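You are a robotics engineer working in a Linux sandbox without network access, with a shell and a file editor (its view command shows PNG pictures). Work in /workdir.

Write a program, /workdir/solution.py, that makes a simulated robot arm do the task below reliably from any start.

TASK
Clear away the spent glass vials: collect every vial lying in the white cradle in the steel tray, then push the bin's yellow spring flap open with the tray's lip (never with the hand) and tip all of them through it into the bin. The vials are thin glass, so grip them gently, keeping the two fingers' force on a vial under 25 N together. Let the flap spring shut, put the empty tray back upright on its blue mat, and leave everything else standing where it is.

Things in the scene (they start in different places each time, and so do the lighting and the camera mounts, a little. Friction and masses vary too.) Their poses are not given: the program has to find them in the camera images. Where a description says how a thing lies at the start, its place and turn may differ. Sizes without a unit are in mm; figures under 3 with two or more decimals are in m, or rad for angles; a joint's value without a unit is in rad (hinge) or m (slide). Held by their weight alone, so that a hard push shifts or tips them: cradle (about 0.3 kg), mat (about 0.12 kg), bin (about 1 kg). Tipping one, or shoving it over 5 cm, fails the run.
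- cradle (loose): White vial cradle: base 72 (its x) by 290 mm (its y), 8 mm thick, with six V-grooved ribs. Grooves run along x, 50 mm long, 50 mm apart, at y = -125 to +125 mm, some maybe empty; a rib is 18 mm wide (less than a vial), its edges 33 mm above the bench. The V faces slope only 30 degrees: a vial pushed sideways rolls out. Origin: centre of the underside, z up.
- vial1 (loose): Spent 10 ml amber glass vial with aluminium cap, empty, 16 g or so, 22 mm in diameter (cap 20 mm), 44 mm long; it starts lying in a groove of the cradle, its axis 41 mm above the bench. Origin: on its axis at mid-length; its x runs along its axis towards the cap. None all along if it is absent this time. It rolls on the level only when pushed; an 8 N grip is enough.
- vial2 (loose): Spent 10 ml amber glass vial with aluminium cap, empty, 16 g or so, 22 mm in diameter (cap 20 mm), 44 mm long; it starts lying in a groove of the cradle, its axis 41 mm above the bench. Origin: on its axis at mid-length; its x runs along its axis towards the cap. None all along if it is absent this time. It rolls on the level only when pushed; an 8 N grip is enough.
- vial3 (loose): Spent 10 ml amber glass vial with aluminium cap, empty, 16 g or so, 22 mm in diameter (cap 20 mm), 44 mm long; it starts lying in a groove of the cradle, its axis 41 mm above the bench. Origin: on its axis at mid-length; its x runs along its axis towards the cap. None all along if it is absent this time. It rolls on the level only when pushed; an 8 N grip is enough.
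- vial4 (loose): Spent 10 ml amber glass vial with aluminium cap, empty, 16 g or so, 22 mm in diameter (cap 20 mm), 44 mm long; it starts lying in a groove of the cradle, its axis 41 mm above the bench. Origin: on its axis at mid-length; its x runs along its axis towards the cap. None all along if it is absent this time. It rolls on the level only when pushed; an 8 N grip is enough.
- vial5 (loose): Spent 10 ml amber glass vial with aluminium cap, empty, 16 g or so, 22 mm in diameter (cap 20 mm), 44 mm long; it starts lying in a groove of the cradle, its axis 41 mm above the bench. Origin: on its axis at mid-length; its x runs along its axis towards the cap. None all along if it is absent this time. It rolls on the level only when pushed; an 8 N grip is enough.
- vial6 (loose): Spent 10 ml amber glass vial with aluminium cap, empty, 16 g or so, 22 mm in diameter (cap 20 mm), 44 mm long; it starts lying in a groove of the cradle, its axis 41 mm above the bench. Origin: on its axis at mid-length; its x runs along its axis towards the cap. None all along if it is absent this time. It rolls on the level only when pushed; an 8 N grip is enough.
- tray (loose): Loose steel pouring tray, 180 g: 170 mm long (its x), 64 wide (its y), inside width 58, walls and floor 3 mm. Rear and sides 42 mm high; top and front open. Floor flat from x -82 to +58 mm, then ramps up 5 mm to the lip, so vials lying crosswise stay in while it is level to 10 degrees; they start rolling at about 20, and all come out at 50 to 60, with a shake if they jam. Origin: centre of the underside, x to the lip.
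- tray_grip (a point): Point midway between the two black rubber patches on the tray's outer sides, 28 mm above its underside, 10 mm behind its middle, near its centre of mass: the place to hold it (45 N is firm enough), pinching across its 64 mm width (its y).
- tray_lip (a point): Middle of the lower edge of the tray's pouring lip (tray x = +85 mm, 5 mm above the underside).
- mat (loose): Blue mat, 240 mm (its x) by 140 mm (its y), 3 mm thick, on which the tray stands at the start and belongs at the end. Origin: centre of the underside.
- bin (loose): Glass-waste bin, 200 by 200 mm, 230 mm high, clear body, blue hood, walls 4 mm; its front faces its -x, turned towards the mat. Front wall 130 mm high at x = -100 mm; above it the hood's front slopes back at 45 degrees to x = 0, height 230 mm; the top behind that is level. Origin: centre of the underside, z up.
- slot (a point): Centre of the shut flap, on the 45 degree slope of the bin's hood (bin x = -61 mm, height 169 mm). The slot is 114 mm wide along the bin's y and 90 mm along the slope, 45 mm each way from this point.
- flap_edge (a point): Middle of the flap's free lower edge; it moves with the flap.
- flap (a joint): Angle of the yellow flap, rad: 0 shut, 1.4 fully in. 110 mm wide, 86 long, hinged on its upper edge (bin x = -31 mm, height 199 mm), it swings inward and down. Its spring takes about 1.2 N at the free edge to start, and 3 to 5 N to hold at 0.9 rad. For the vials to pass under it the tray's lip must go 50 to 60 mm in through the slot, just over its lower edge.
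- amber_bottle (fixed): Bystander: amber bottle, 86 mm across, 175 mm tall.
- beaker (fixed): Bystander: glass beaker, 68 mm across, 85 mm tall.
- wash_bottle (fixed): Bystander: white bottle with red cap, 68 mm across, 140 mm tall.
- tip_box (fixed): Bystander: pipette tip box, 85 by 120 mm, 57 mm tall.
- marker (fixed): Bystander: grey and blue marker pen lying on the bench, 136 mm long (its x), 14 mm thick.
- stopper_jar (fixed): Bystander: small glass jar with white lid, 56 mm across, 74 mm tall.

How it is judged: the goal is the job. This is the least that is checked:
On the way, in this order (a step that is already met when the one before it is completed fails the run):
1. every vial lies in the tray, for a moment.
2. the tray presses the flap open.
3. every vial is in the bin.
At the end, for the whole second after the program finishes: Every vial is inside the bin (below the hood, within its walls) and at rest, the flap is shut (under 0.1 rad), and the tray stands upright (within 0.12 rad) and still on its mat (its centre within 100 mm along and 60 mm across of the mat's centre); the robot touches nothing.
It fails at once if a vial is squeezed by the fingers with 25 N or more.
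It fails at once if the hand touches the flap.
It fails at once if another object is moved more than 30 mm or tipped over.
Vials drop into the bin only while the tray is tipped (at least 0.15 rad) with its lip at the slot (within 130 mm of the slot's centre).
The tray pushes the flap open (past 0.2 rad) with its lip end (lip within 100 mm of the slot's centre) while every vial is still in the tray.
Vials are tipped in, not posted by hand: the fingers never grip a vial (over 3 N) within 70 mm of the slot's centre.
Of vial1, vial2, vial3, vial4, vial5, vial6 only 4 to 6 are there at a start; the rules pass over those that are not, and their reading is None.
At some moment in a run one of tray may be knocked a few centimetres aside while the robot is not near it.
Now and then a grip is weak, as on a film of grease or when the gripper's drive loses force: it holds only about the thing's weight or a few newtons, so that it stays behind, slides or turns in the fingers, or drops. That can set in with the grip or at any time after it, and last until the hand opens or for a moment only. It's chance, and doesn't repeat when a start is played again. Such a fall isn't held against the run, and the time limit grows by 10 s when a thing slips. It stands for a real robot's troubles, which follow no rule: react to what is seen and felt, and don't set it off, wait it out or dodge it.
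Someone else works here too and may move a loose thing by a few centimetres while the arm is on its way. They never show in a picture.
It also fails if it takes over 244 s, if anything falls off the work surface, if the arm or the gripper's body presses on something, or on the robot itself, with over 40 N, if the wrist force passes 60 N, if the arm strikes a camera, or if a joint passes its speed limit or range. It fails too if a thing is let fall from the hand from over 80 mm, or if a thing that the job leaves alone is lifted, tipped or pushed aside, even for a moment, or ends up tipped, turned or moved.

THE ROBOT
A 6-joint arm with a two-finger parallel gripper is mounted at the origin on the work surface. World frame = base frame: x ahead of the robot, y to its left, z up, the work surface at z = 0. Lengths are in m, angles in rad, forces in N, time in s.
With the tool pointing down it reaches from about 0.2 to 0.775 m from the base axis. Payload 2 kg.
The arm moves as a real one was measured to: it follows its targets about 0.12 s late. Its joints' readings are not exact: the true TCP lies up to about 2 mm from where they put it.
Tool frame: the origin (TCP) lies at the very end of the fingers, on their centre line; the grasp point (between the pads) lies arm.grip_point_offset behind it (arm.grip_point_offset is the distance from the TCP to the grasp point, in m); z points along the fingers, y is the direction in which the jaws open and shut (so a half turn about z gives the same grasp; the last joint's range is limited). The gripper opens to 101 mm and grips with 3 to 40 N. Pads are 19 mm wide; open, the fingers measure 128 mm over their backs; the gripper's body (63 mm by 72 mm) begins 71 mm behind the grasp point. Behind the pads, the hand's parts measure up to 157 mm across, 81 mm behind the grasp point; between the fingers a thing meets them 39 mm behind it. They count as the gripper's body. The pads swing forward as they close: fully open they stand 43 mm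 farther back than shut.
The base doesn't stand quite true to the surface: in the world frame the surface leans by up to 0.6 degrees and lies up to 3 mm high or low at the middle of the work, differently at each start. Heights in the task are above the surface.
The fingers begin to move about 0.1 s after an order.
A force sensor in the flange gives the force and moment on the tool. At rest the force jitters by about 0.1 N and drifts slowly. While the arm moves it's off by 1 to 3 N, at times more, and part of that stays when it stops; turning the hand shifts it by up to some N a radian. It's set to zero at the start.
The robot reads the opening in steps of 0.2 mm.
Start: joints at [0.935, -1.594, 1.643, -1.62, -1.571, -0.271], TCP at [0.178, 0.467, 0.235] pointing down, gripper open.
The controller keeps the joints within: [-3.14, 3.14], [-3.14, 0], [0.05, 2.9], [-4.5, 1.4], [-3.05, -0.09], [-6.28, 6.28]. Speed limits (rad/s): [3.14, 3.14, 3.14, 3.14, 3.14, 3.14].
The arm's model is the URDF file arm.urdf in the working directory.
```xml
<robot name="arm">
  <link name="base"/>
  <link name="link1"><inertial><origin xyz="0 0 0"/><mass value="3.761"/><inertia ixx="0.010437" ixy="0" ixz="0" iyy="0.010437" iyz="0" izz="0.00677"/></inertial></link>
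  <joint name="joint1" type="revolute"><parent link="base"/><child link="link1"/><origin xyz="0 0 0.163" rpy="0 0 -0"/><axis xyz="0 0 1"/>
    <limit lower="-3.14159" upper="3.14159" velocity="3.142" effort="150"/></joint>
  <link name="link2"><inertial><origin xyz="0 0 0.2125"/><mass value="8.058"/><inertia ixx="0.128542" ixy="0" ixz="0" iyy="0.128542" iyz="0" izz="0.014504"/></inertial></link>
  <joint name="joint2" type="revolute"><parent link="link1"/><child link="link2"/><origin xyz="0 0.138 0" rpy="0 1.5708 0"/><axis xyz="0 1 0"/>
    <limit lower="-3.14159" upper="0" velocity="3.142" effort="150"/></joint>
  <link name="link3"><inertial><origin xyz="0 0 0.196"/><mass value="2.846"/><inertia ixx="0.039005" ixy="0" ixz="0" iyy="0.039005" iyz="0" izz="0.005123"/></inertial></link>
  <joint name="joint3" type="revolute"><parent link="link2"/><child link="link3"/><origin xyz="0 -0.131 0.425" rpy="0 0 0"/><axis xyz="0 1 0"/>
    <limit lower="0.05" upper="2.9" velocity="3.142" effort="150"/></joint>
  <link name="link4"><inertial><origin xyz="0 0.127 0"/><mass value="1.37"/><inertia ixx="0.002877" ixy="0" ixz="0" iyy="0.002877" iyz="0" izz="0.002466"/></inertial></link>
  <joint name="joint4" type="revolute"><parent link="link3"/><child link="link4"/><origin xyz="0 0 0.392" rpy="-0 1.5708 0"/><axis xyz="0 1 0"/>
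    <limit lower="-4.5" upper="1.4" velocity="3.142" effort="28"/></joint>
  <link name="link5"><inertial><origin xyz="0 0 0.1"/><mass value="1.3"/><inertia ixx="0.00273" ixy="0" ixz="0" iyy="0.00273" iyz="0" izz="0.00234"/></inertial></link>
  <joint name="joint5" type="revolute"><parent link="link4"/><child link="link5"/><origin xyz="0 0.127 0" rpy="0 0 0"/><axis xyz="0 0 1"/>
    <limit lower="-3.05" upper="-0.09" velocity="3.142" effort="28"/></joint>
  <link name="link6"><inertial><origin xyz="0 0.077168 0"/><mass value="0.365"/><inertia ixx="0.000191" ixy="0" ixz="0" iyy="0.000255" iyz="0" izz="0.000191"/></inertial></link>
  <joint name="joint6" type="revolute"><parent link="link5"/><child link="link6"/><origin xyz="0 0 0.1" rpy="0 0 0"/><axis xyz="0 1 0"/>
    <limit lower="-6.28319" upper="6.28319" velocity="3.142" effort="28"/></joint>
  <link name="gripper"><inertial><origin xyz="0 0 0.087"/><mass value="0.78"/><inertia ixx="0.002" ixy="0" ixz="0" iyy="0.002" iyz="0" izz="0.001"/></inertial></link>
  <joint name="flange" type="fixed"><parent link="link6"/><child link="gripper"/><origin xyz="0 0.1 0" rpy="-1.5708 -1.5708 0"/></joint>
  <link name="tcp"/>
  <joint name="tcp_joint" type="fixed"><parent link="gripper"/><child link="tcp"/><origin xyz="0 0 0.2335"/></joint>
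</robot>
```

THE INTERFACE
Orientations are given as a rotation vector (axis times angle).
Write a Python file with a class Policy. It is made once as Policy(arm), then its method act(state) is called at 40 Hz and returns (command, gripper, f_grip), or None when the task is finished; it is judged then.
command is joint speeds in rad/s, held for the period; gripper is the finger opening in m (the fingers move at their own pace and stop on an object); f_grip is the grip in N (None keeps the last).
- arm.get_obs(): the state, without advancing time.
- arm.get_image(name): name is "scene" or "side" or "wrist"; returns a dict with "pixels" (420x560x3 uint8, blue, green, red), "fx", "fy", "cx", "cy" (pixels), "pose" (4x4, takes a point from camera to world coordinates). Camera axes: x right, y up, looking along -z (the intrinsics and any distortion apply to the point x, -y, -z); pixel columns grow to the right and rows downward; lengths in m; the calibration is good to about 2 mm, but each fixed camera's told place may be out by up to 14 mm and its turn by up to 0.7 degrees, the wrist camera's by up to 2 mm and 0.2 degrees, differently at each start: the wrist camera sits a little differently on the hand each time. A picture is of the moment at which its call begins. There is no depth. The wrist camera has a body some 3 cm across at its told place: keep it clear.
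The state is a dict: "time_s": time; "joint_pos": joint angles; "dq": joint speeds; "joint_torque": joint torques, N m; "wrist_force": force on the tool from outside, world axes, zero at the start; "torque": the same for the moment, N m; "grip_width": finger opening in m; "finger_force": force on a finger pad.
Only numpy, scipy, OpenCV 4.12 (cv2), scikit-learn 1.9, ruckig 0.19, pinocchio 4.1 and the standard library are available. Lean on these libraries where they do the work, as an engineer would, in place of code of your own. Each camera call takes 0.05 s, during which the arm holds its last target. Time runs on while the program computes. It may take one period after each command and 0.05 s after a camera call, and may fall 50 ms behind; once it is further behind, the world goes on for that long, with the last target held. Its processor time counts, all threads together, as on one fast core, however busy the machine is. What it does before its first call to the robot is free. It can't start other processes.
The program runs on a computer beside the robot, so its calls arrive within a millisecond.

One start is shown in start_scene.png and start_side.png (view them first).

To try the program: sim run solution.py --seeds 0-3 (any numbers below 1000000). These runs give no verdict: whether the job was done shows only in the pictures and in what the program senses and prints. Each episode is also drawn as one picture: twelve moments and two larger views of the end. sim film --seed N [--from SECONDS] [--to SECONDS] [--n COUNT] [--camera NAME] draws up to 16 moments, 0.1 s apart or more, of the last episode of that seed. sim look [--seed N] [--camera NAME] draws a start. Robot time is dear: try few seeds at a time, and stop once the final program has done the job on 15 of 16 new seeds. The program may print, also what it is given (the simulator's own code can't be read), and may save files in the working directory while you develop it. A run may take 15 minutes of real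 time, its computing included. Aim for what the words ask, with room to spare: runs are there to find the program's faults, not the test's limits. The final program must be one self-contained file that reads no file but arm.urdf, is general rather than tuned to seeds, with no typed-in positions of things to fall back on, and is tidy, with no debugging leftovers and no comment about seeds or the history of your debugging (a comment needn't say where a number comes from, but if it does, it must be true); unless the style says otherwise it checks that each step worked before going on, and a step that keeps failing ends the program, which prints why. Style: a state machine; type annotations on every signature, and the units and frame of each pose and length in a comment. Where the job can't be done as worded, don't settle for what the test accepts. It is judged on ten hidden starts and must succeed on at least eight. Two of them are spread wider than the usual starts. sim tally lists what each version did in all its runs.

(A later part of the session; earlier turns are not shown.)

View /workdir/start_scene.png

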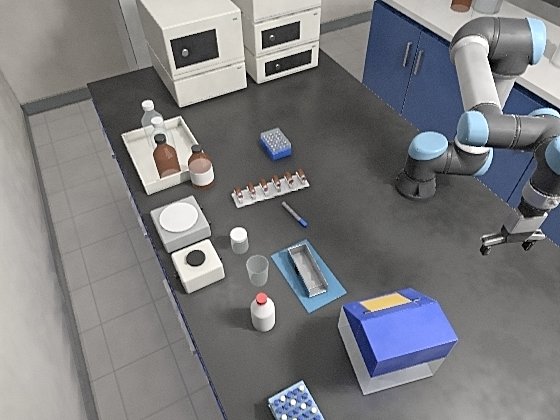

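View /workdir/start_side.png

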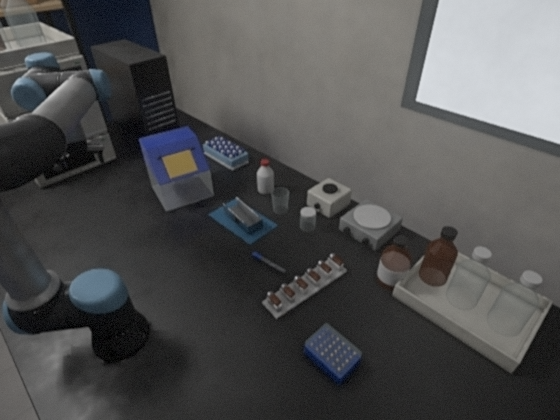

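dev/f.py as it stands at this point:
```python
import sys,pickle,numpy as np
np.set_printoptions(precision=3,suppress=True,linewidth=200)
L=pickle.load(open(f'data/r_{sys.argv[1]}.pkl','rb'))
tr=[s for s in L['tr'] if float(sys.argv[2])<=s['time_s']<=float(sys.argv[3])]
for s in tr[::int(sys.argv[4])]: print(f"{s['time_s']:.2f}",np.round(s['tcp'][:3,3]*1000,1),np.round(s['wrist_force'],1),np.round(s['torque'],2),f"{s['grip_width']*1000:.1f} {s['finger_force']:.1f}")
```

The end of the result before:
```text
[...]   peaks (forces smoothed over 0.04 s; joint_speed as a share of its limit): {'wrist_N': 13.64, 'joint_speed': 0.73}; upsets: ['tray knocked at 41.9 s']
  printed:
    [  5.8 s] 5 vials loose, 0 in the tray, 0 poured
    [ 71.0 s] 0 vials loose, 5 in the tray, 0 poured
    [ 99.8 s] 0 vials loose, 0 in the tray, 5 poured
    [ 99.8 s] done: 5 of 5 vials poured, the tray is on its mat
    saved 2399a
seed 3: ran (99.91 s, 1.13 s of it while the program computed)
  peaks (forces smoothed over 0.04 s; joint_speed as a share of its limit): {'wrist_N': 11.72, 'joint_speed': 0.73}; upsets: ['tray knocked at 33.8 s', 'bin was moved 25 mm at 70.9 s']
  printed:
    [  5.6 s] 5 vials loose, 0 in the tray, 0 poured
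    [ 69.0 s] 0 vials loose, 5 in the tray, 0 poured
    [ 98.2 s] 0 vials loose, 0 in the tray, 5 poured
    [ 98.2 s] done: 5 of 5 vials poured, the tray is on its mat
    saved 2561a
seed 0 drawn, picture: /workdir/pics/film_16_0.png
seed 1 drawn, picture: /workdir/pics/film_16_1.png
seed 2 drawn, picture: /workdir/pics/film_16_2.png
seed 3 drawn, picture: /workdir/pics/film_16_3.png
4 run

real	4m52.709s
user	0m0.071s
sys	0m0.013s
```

```bash
cd /workdir; cat data/r_2620a.txt; for k in 2539a 2399a 2561a; do echo; sed -n '/== locate_bin/,$p' data/r_$k.txt; done; python3 dev/f.py 2620a 90 99 4
```

View /workdir/pics/film_16_2.png

```text
0.1 #0 == survey
6.0 #6 locate_mat [0.5688 0.1256 0.0043]@89.5 1.0000
6.0 #6 locate_tray [0.5686 0.1193 0.0073]@104.5 1.0000
6.0 #6 tray_load 0 -0.0820 
6.0 #6 !! 6 vials loose, 0 in the tray, 0 poured
6.0 #6 == pick_vial
8.7 #8 vial_pose [ 0.407  -0.1544  0.043 ]@76.8 
11.7 #9 == place_vial
13.1 #10 locate_tray [0.5691 0.1189 0.0073]@104.5 1.0000
13.1 #10 tray_load 0 -0.0820 
17.4 #10 == pick_vial
19.8 #12 vial_pose [ 0.4553 -0.1668  0.0448]@77.4 
22.7 #13 == place_vial
24.1 #14 locate_tray [0.5691 0.1189 0.0073]@104.4 0.9950
24.1 #14 tray_load 1 -0.0230 
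29.2 #14 == pick_vial
31.5 #16 vial_pose [ 0.5055 -0.1714  0.0445]@77.9 
34.4 #17 == place_vial
35.8 #18 locate_tray [0.5689 0.1189 0.0073]@104.5 0.9650
35.8 #18 tray_load 2 -0.0230 
40.5 #18 == pick_vial
42.8 #20 vial_pose [ 0.5547 -0.1804  0.0457]@78.2 
45.7 #21 == place_vial
47.1 #22 locate_tray [0.579  0.0875 0.0073]@104.5 1.0000
47.1 #22 tray_load 3 0.0190 
52.0 #22 == pick_vial
54.3 #24 vial_pose [ 0.6035 -0.192   0.0455]@77.7 
57.2 #25 == place_vial
58.6 #26 locate_tray [0.5792 0.0875 0.0073]@104.4 1.0000
58.6 #26 tray_load 4 0.0210 
63.1 #26 == pick_vial
65.5 #28 vial_pose [ 0.653  -0.2002  0.0447]@77.6 
68.4 #29 == place_vial
69.8 #30 locate_tray [0.579  0.0874 0.0073]@104.5 1.0000
69.8 #30 tray_load 5 0.0430 
74.6 #30 == survey
80.5 #34 locate_mat [0.5688 0.1256 0.0044]@89.5 0.9211
80.5 #34 locate_tray [0.5786 0.088  0.0074]@104.6 1.0000
80.5 #34 tray_load 6 0.0650 
80.5 #34 !! 0 vials loose, 6 in the tray, 0 poured
80.5 #34 == locate_bin
82.4 #35 locate_bin [0.4585 0.4277 0.0087]@80.1 0.8417
82.4 #36 track_hood [0.4437 0.4275 0.0087]@80.3 0.8723
82.4 #36 == grasp_tray
84.5 #37 locate_tray [0.5782 0.089  0.0074]@104.4 0.9700
87.1 #38 track_tray [0.0005 0.0017 0.0002] [-0.  -0.6  0.2] 0.4951
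87.8 #39 track_tray [-0.  0. -0.] [0. 0. 0.] 0.4951
87.8 #39 tray_load 6 0.0780 
87.8 #39 == open_flap
90.0 #40 track_tray [-0.0002  0.     -0.    ] [0.  0.1 0. ] 0.4608
90.0 #40 tray_load 5 0.0640 
90.0 #41 track_hood [0.4438 0.4278 0.0087]@80.3 0.8638
91.7 #42 track_tray [-0.  0.  0.] [ 0. -0.  0.] 0.4118
91.7 #42 tray_load 5 0.0630 
91.7 #42 == pour
91.7 #43 track_hood [0.4439 0.4275 0.0087]@80.4 0.8979
93.7 #44 track_tray [ 0.     -0.      0.0001] [ 0.  -0.4  0. ] 0.5833
93.7 #44 tray_load 0 -0.0820 
93.7 #45 track_hood [0.4441 0.432  0.0087]@80.2 0.8979
95.9 #45 == return_tray
99.4 #45 == survey
106.6 #49 locate_mat [0.5688 0.1256 0.0046]@89.5 1.0000
106.6 #49 locate_tray [0.5687 0.1249 0.0076]@89.8 1.0000
106.6 #49 tray_load 0 -0.0820 
106.6 #49 !! 0 vials loose, 0 in the tray, 6 poured
106.6 #49 !! done: 6 of 6 vials poured, the tray is on its mat

72.4 #30 == locate_bin
74.8 #31 locate_bin [0.4926 0.4244 0.0026]@79.7 0.9750
74.8 #32 track_hood [0.5028 0.4284 0.0026]@80.1 0.8255
74.8 #32 == grasp_tray
77.2 #33 locate_tray [ 0.4847 -0.0841  0.0034]@89.8 0.9300
79.6 #34 track_tray [ 0.0005 -0.0003 -0.0003] [ 0.   0.4 -0.2] 0.6422
80.3 #35 track_tray [-0. -0. -0.] [0. 0. 0.] 0.6422
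80.3 #35 tray_load 5 0.0620 
80.3 #35 == open_flap
83.0 #36 track_tray [ 0.0002 -0.      0.    ] [ 0.  -0.1  0. ] 0.6422
83.0 #36 tray_load 4 0.0430 
83.0 #37 track_hood [0.5028 0.4283 0.0026]@80.0 0.8170
84.7 #38 track_tray [-0.0001 -0.     -0.0001] [0.  0.1 0. ] 0.6275
84.7 #38 tray_load 4 0.0440 
84.7 #38 == pour
84.7 #39 track_hood [0.5027 0.4284 0.0026]@80.1 0.8426
86.7 #40 track_tray [-0.0002 -0.      0.0006] [ 0.  -0.4  0. ] 0.4804
86.7 #40 tray_load 0 -0.0820 
86.7 #41 track_hood [0.5035 0.4321 0.0026]@79.6 0.8638
88.9 #41 == return_tray
92.7 #41 == survey
99.5 #45 locate_mat [ 0.5192 -0.0419  0.0001]@92.0 1.0000
99.5 #45 locate_tray [ 0.5196 -0.0411  0.0031]@91.9 1.0000
99.5 #45 tray_load 0 -0.0820 
99.5 #45 !! 0 vials loose, 0 in the tray, 5 poured
99.5 #45 !! done: 5 of 5 vials poured, the tray is on its mat

71.0 #30 == locate_bin
73.5 #31 locate_bin [0.5396 0.3573 0.0047]@82.8 0.8667
73.5 #32 track_hood [0.5411 0.3704 0.0047]@83.1 0.7660
73.5 #32 == grasp_tray
76.8 #33 locate_tray [ 0.4826 -0.0332  0.0032]@-87.1 0.9500
79.2 #34 track_tray [-0.      0.0013 -0.0001] [0.  0.2 0.2] 0.5196
80.0 #35 track_tray [ 0.      0.     -0.0001] [-0. -0.  0.] 0.4657
80.0 #35 tray_load 5 0.0630 
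80.0 #35 == open_flap
83.7 #36 track_tray [-0.0001  0.     -0.0006] [0.  0.2 0. ] 0.4559
83.7 #36 tray_load 4 0.0430 
83.7 #37 track_hood [0.5411 0.3704 0.0047]@83.3 0.8128
85.3 #38 track_tray [0.0004 0.     0.0013] [ 0. -1.  0.] 0.4265
85.3 #38 tray_load 4 0.0370 
85.3 #38 == pour
85.3 #39 track_hood [0.5412 0.3707 0.0047]@83.2 0.7447
87.3 #40 track_tray [-0.0003 -0.      0.    ] [0.  0.1 0. ] 0.4951
87.3 #40 tray_load 0 -0.0820 
87.3 #41 track_hood [0.5421 0.3751 0.0047]@83.3 0.7404
89.5 #41 == return_tray
93.0 #41 == survey
99.8 #45 locate_mat [ 0.4608 -0.0066 -0.0003]@89.1 1.0000
99.8 #45 locate_tray [ 0.4598 -0.0098  0.0027]@89.4 0.9900
99.8 #45 tray_load 0 -0.0820 
99.8 #45 !! 0 vials loose, 0 in the tray, 5 poured
99.8 #45 !! done: 5 of 5 vials poured, the tray is on its mat

69.0 #30 == locate_bin
71.4 #31 locate_bin [0.5271 0.4031 0.0011]@75.6 0.9500
71.4 #32 track_hood [0.5328 0.4028 0.0011]@75.4 0.7660
71.4 #32 == grasp_tray
74.5 #33 locate_tray [ 0.491  -0.0918  0.0013]@-98.2 0.9800
77.0 #34 track_tray [-0.0005  0.001  -0.0006] [-0.  0.  0.] 0.4951
77.8 #35 track_tray [-0.0002  0.     -0.0001] [0.  0.1 0. ] 0.4902
77.8 #35 tray_load 5 0.0630 
77.8 #35 == open_flap
81.5 #36 track_tray [-0.      0.     -0.0004] [0. 0. 0.] 0.4069
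81.5 #36 tray_load 4 0.0430 
81.5 #37 track_hood [0.5321 0.4029 0.0011]@75.6 0.7234
83.1 #38 track_tray [ 0.0001  0.     -0.0002] [ 0.  -0.1  0. ] 0.3873
83.1 #38 tray_load 4 0.0420 
83.1 #38 == pour
83.1 #39 track_hood [0.5331 0.4029 0.0011]@75.5 0.8043
85.2 #40 track_tray [-0.0004  0.     -0.0002] [0.  0.5 0. ] 0.5539
85.2 #40 tray_load 0 -0.0820 
85.2 #41 track_hood [0.5324 0.4042 0.0011]@75.7 0.7447
87.3 #41 == return_tray
91.3 #41 == survey
98.2 #45 locate_mat [ 0.5379 -0.0861 -0.0019]@82.9 1.0000
98.2 #45 locate_tray [ 0.5383 -0.087   0.0011]@83.3 1.0000
98.2 #45 tray_load 0 -0.0820 
98.2 #45 !! 0 vials loose, 0 in the tray, 5 poured
98.2 #45 !! done: 5 of 5 vials poured, the tray is on its mat
90.01 [423.3 226.2 144.4] [ -0.9 -14.   -7.8] [-2.09  0.36 -0.15] 63.4 45.0
90.21 [423.3 226.3 144.4] [ -1.  -14.1  -7.5] [-2.09  0.36 -0.16] 63.4 45.0
90.31 [423.4 226.6 144.4] [ -1.3 -14.2  -7.7] [-2.1   0.36 -0.14] 63.4 45.0
90.41 [423.4 226.6 144.4] [ -1.4 -13.7  -7.6] [-2.09  0.36 -0.15] 63.4 45.0
90.51 [423.6 227.8 144.4] [ -1.7 -14.5  -7.8] [-2.12  0.37 -0.15] 63.4 45.0
90.61 [424.4 232.2 144.7] [ -2.3 -14.7  -8. ] [-2.17  0.39 -0.15] 63.4 45.0
90.71 [425.6 239.5 145.1] [ -1.2 -13.9  -8.1] [-2.15  0.39 -0.14] 63.4 45.0
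90.81 [427.  247.4 145.6] [ -1.8 -14.3  -7.4] [-2.12  0.37 -0.15] 63.4 45.0
90.91 [428.4 255.2 146. ] [ -1.5 -15.1  -8. ] [-2.1   0.36 -0.15] 63.4 45.0
91.01 [429.8 263.1 146.5] [ -0.4 -14.7  -8.2] [-2.1   0.37 -0.15] 63.4 45.0
91.11 [431.1 271.  147. ] [ -0.9 -13.9  -7.6] [-2.08  0.35 -0.15] 63.4 45.0
91.21 [432.5 278.8 147.4] [ -2.  -15.5  -7.2] [-2.26  0.4  -0.16] 63.4 45.0
91.31 [433.7 285.6 147.8] [ -1.9 -15.3  -6.6] [-2.3   0.4  -0.17] 63.4 45.0
91.41 [434.3 289.1 148. ] [ -0.3 -15.5  -6.8] [-2.35  0.4  -0.17] 63.4 45.0
91.51 [434.4 289.6 148.1] [ -1.5 -15.8  -7.4] [-2.41  0.41 -0.17] 63.4 45.0
91.61 [434.4 289.6 148.1] [ -1.5 -16.7  -7.1] [-2.48  0.45 -0.15] 63.4 45.0
91.81 [434.4 289.6 148.1] [ -1.9 -16.4  -6.9] [-2.49  0.48 -0.12] 63.4 45.0
91.91 [434.5 289.5 148.1] [ -1.3 -16.4  -7.1] [-2.47  0.48 -0.11] 63.4 45.0
92.01 [434.5 289.3 148.1] [ -1.9 -16.1  -7.2] [-2.43  0.51 -0.07] 63.4 45.0
92.11 [434.5 289.3 148.3] [ -1.6 -16.4  -6.9] [-2.38  0.52 -0.05] 63.4 45.0
92.21 [434.5 289.  150.9] [ -1.4 -16.8  -6.6] [-2.27  0.37 -0.17] 63.4 45.1
92.31 [434.5 288.9 156.9] [ -1.9 -17.4  -6.8] [-2.3   0.37 -0.18] 63.4 45.2
92.41 [434.6 289.9 164.8] [ -2.9 -16.9  -7. ] [-2.07  0.3  -0.19] 63.4 45.2
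92.51 [436.1 298.4 170.1] [ -3.  -19.1  -4.7] [-1.9   0.27 -0.17] 63.4 45.2
92.61 [438.9 314.3 168.5] [ -2.9 -21.4   0.9] [-1.83  0.2  -0.27] 63.4 45.3
92.71 [440.8 325.5 165.1] [ -0.3 -15.5   6.3] [-0.47 -0.11 -0.08] 63.4 45.7
92.81 [441.3 328.1 166.6] [ -1.6 -14.    5. ] [-0.11 -0.12 -0.06] 63.4 45.7
92.91 [441.4 329.  167. ] [ -1.8 -15.7   2.6] [-0.18 -0.11 -0.1 ] 63.4 45.8
93.01 [441.5 329.  167. ] [ -1.6 -15.1   3.2] [ 0.11 -0.05 -0.13] 63.4 46.0
93.11 [441.5 329.  167. ] [ -1.5 -15.4   2.2] [ 0.35  0.01 -0.15] 63.4 46.2
93.21 [441.5 329.  167. ] [ -1.6 -15.    2. ] [ 0.41 -0.02 -0.14] 63.4 46.5
93.31 [441.5 329.  167. ] [ -1.5 -15.2   1.6] [ 0.5  -0.07 -0.12] 63.4 46.5
93.41 [441.5 329.  167. ] [ -1.6 -14.7   1.4] [ 0.54 -0.09 -0.12] 63.4 46.5
93.51 [441.5 329.  167. ] [ -1.4 -14.8   1.5] [ 0.54 -0.1  -0.12] 63.4 46.5
93.61 [441.5 329.  167. ] [ -1.7 -15.    1.1] [ 0.55 -0.09 -0.11] 63.4 46.5
93.71 [441.5 329.  167. ] [ -1.5 -14.8   1.7] [ 0.54 -0.09 -0.12] 63.4 46.5
93.91 [441.4 328.5 167.8] [ -1.5 -15.    1.6] [ 0.54 -0.13 -0.11] 63.4 46.5
94.01 [440.7 325.5 172.2] [ -1.5 -14.9   1.2] [ 0.47 -0.19 -0.11] 63.4 46.5
94.11 [439.6 319.7 180.7] [ -1.9 -15.8   0.8] [ 0.01 -0.1  -0.11] 63.4 46.4
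94.21 [438.3 313.  190.6] [ -2.2 -17.6   1. ] [-0.51  0.01 -0.12] 63.4 46.3
94.31 [436.9 306.3 200.4] [ -1.9 -18.1   1.6] [-0.7   0.07 -0.13] 63.4 46.2
94.41 [435.6 299.6 210.3] [ -1.5 -18.1   1.4] [-0.49 -0.   -0.12] 63.4 46.2
94.51 [434.3 293.  220.1] [ -2.2 -17.1   1.9] [-0.32 -0.02 -0.14] 63.4 46.2
94.61 [433.3 288.  227.4] [ -1.4 -15.8   1.3] [ 0.41 -0.14 -0.12] 63.4 46.2
94.71 [432.9 285.9 230.5] [ -0.7 -15.5   0.6] [ 0.31 -0.12 -0.12] 63.4 46.2
94.81 [432.9 285.8 230.7] [ -1.2 -15.8   0.5] [ 0.34 -0.13 -0.12] 63.4 46.2
94.91 [432.6 284.2 229.6] [ -1.2 -15.2   1. ] [ 0.44 -0.15 -0.12] 63.4 46.2
95.01 [431.6 278.5 225.3] [ -1.  -13.8   1.2] [ 0.53 -0.17 -0.13] 63.4 46.3
95.11 [430.  269.4 217.6] [ -1.1 -13.1   0.9] [ 0.36 -0.15 -0.12] 63.4 46.3
95.21 [428.4 260.5 208.6] [ -0.8 -13.2  -0.7] [-0.03 -0.07 -0.13] 63.4 46.3
95.31 [427.  252.5 198.8] [ -1.5 -16.6  -1. ] [-0.36 -0.01 -0.14] 63.4 46.3
95.41 [425.7 245.5 188.4] [ -2.4 -16.   -3.3] [-0.65  0.05 -0.14] 63.4 46.3
95.51 [424.7 239.5 177.6] [ -3.7 -14.8  -1.2] [-0.93  0.11 -0.15] 63.4 46.3
95.61 [423.8 234.8 166.8] [ -3.7 -15.4  -5.3] [-1.21  0.16 -0.15] 63.4 46.3
95.71 [423.3 232.1 159. ] [ -2.8 -15.7  -6. ] [-1.59  0.25 -0.15] 63.4 46.3
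95.81 [423.2 231.3 156.2] [ -2.  -15.8  -6.5] [-1.82  0.29 -0.14] 63.4 46.3
95.91 [423.2 231.2 156. ] [ -2.3 -14.8  -5.6] [-1.8   0.3  -0.15] 63.4 46.3
96.01 [426.2 229.2 156. ] [ -2.2 -14.3  -5.4] [-1.66  0.36 -0.11] 63.4 46.3
96.11 [437.6 221.1 156. ] [ -2.4 -13.   -6.3] [-1.58  0.47 -0.03] 63.4 46.3
96.21 [456.7 207.9 156. ] [ -0.4 -13.5  -5.5] [-1.6   0.44 -0.04] 63.4 46.3
96.31 [477.1 193.6 156. ] [ -1.2 -15.1  -5.7] [-1.66  0.29 -0.11] 63.4 46.3
96.41 [497.5 179.3 156. ] [ -0.9 -13.2  -5.6] [-1.7   0.23 -0.13] 63.4 46.3
96.51 [517.9 165.  156. ] [ -1.4 -14.7  -6.9] [-1.72  0.18 -0.13] 63.4 46.3
96.61 [538.4 150.7 156. ] [ -2.6 -14.3  -5.7] [-1.71  0.15 -0.13] 63.4 46.3
96.71 [556.7 137.9 156. ] [ -0.3 -13.7  -4. ] [-1.76  0.06 -0.16] 63.4 46.3
96.81 [566.8 130.8 156. ] [ -0.  -14.2  -6. ] [-1.83 -0.09 -0.23] 63.4 46.3
96.91 [568.9 129.4 156. ] [  0.6 -15.3  -5.9] [-1.85 -0.11 -0.23] 63.4 46.3
97.01 [568.9 129.4 155.3] [  0.1 -14.4  -5.9] [-1.76 -0.01 -0.16] 63.4 46.3
97.11 [568.9 129.4 146.8] [ -0.2 -14.6  -4.8] [-1.63  0.02 -0.14] 63.4 46.3
97.21 [568.9 129.4 127.4] [ -0.4 -14.3  -3.7] [-1.61  0.05 -0.13] 63.4 46.3
97.31 [568.9 129.4 102.6] [ -1.4 -13.8  -4.1] [-1.66  0.04 -0.13] 63.4 46.3
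97.41 [568.9 129.4  77.6] [  0.6 -14.3  -5.2] [-1.7   0.04 -0.13] 63.4 46.3
97.51 [568.9 129.4  54.3] [  0.2 -14.5  -5.1] [-1.75  0.04 -0.13] 63.4 46.3
97.61 [568.9 129.4  40.2] [  0.  -14.7  -7.6] [-1.83  0.04 -0.13] 63.4 46.3
97.71 [568.9 129.4  36.6] [  0.6 -14.2  -6.7] [-1.85  0.05 -0.13] 63.4 46.3
97.81 [568.9 129.4  36.5] [ -0.3 -14.2  -6. ] [-1.76  0.05 -0.13] 63.4 46.3
97.91 [568.9 129.4  35.7] [  0.1 -14.6  -6. ] [-1.71  0.04 -0.13] 63.4 46.3
98.01 [568.9 129.4  33.3] [  0.  -14.2  -5.8] [-1.7   0.03 -0.13] 63.4 46.3
98.11 [568.9 129.4  29.9] [  0.  -14.   -6.1] [-1.72  0.04 -0.14] 63.4 46.3
98.21 [568.9 129.4  26.4] [  0.4 -13.9  -5.8] [-1.71  0.03 -0.14] 63.4 46.3
98.31 [568.9 129.4  22.9] [ -0.5 -13.8  -5.6] [-1.72  0.04 -0.13] 63.4 46.3
98.41 [568.9 129.4  19.4] [  0.  -14.3  -5.8] [-1.73  0.04 -0.13] 63.4 46.3
98.51 [568.9 129.4  15.9] [ -0.  -13.8  -5.9] [-1.72  0.03 -0.13] 63.4 46.3
98.61 [568.9 129.4  13.1] [  0.5 -13.9  -5.2] [-1.73  0.05 -0.13] 63.4 46.3
98.71 [568.9 129.4  11.7] [ -0.2 -14.   -5.9] [-1.73  0.05 -0.13] 63.4 46.3
98.81 [568.9 129.4  11.5] [ -1.5 -14.9   2.8] [-0.9   0.47  0.05] 63.4 46.9
98.91 [568.9 129.4  11.5] [ -1.9 -14.    5.1] [-0.63  0.78  0.08] 63.4 47.2
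```

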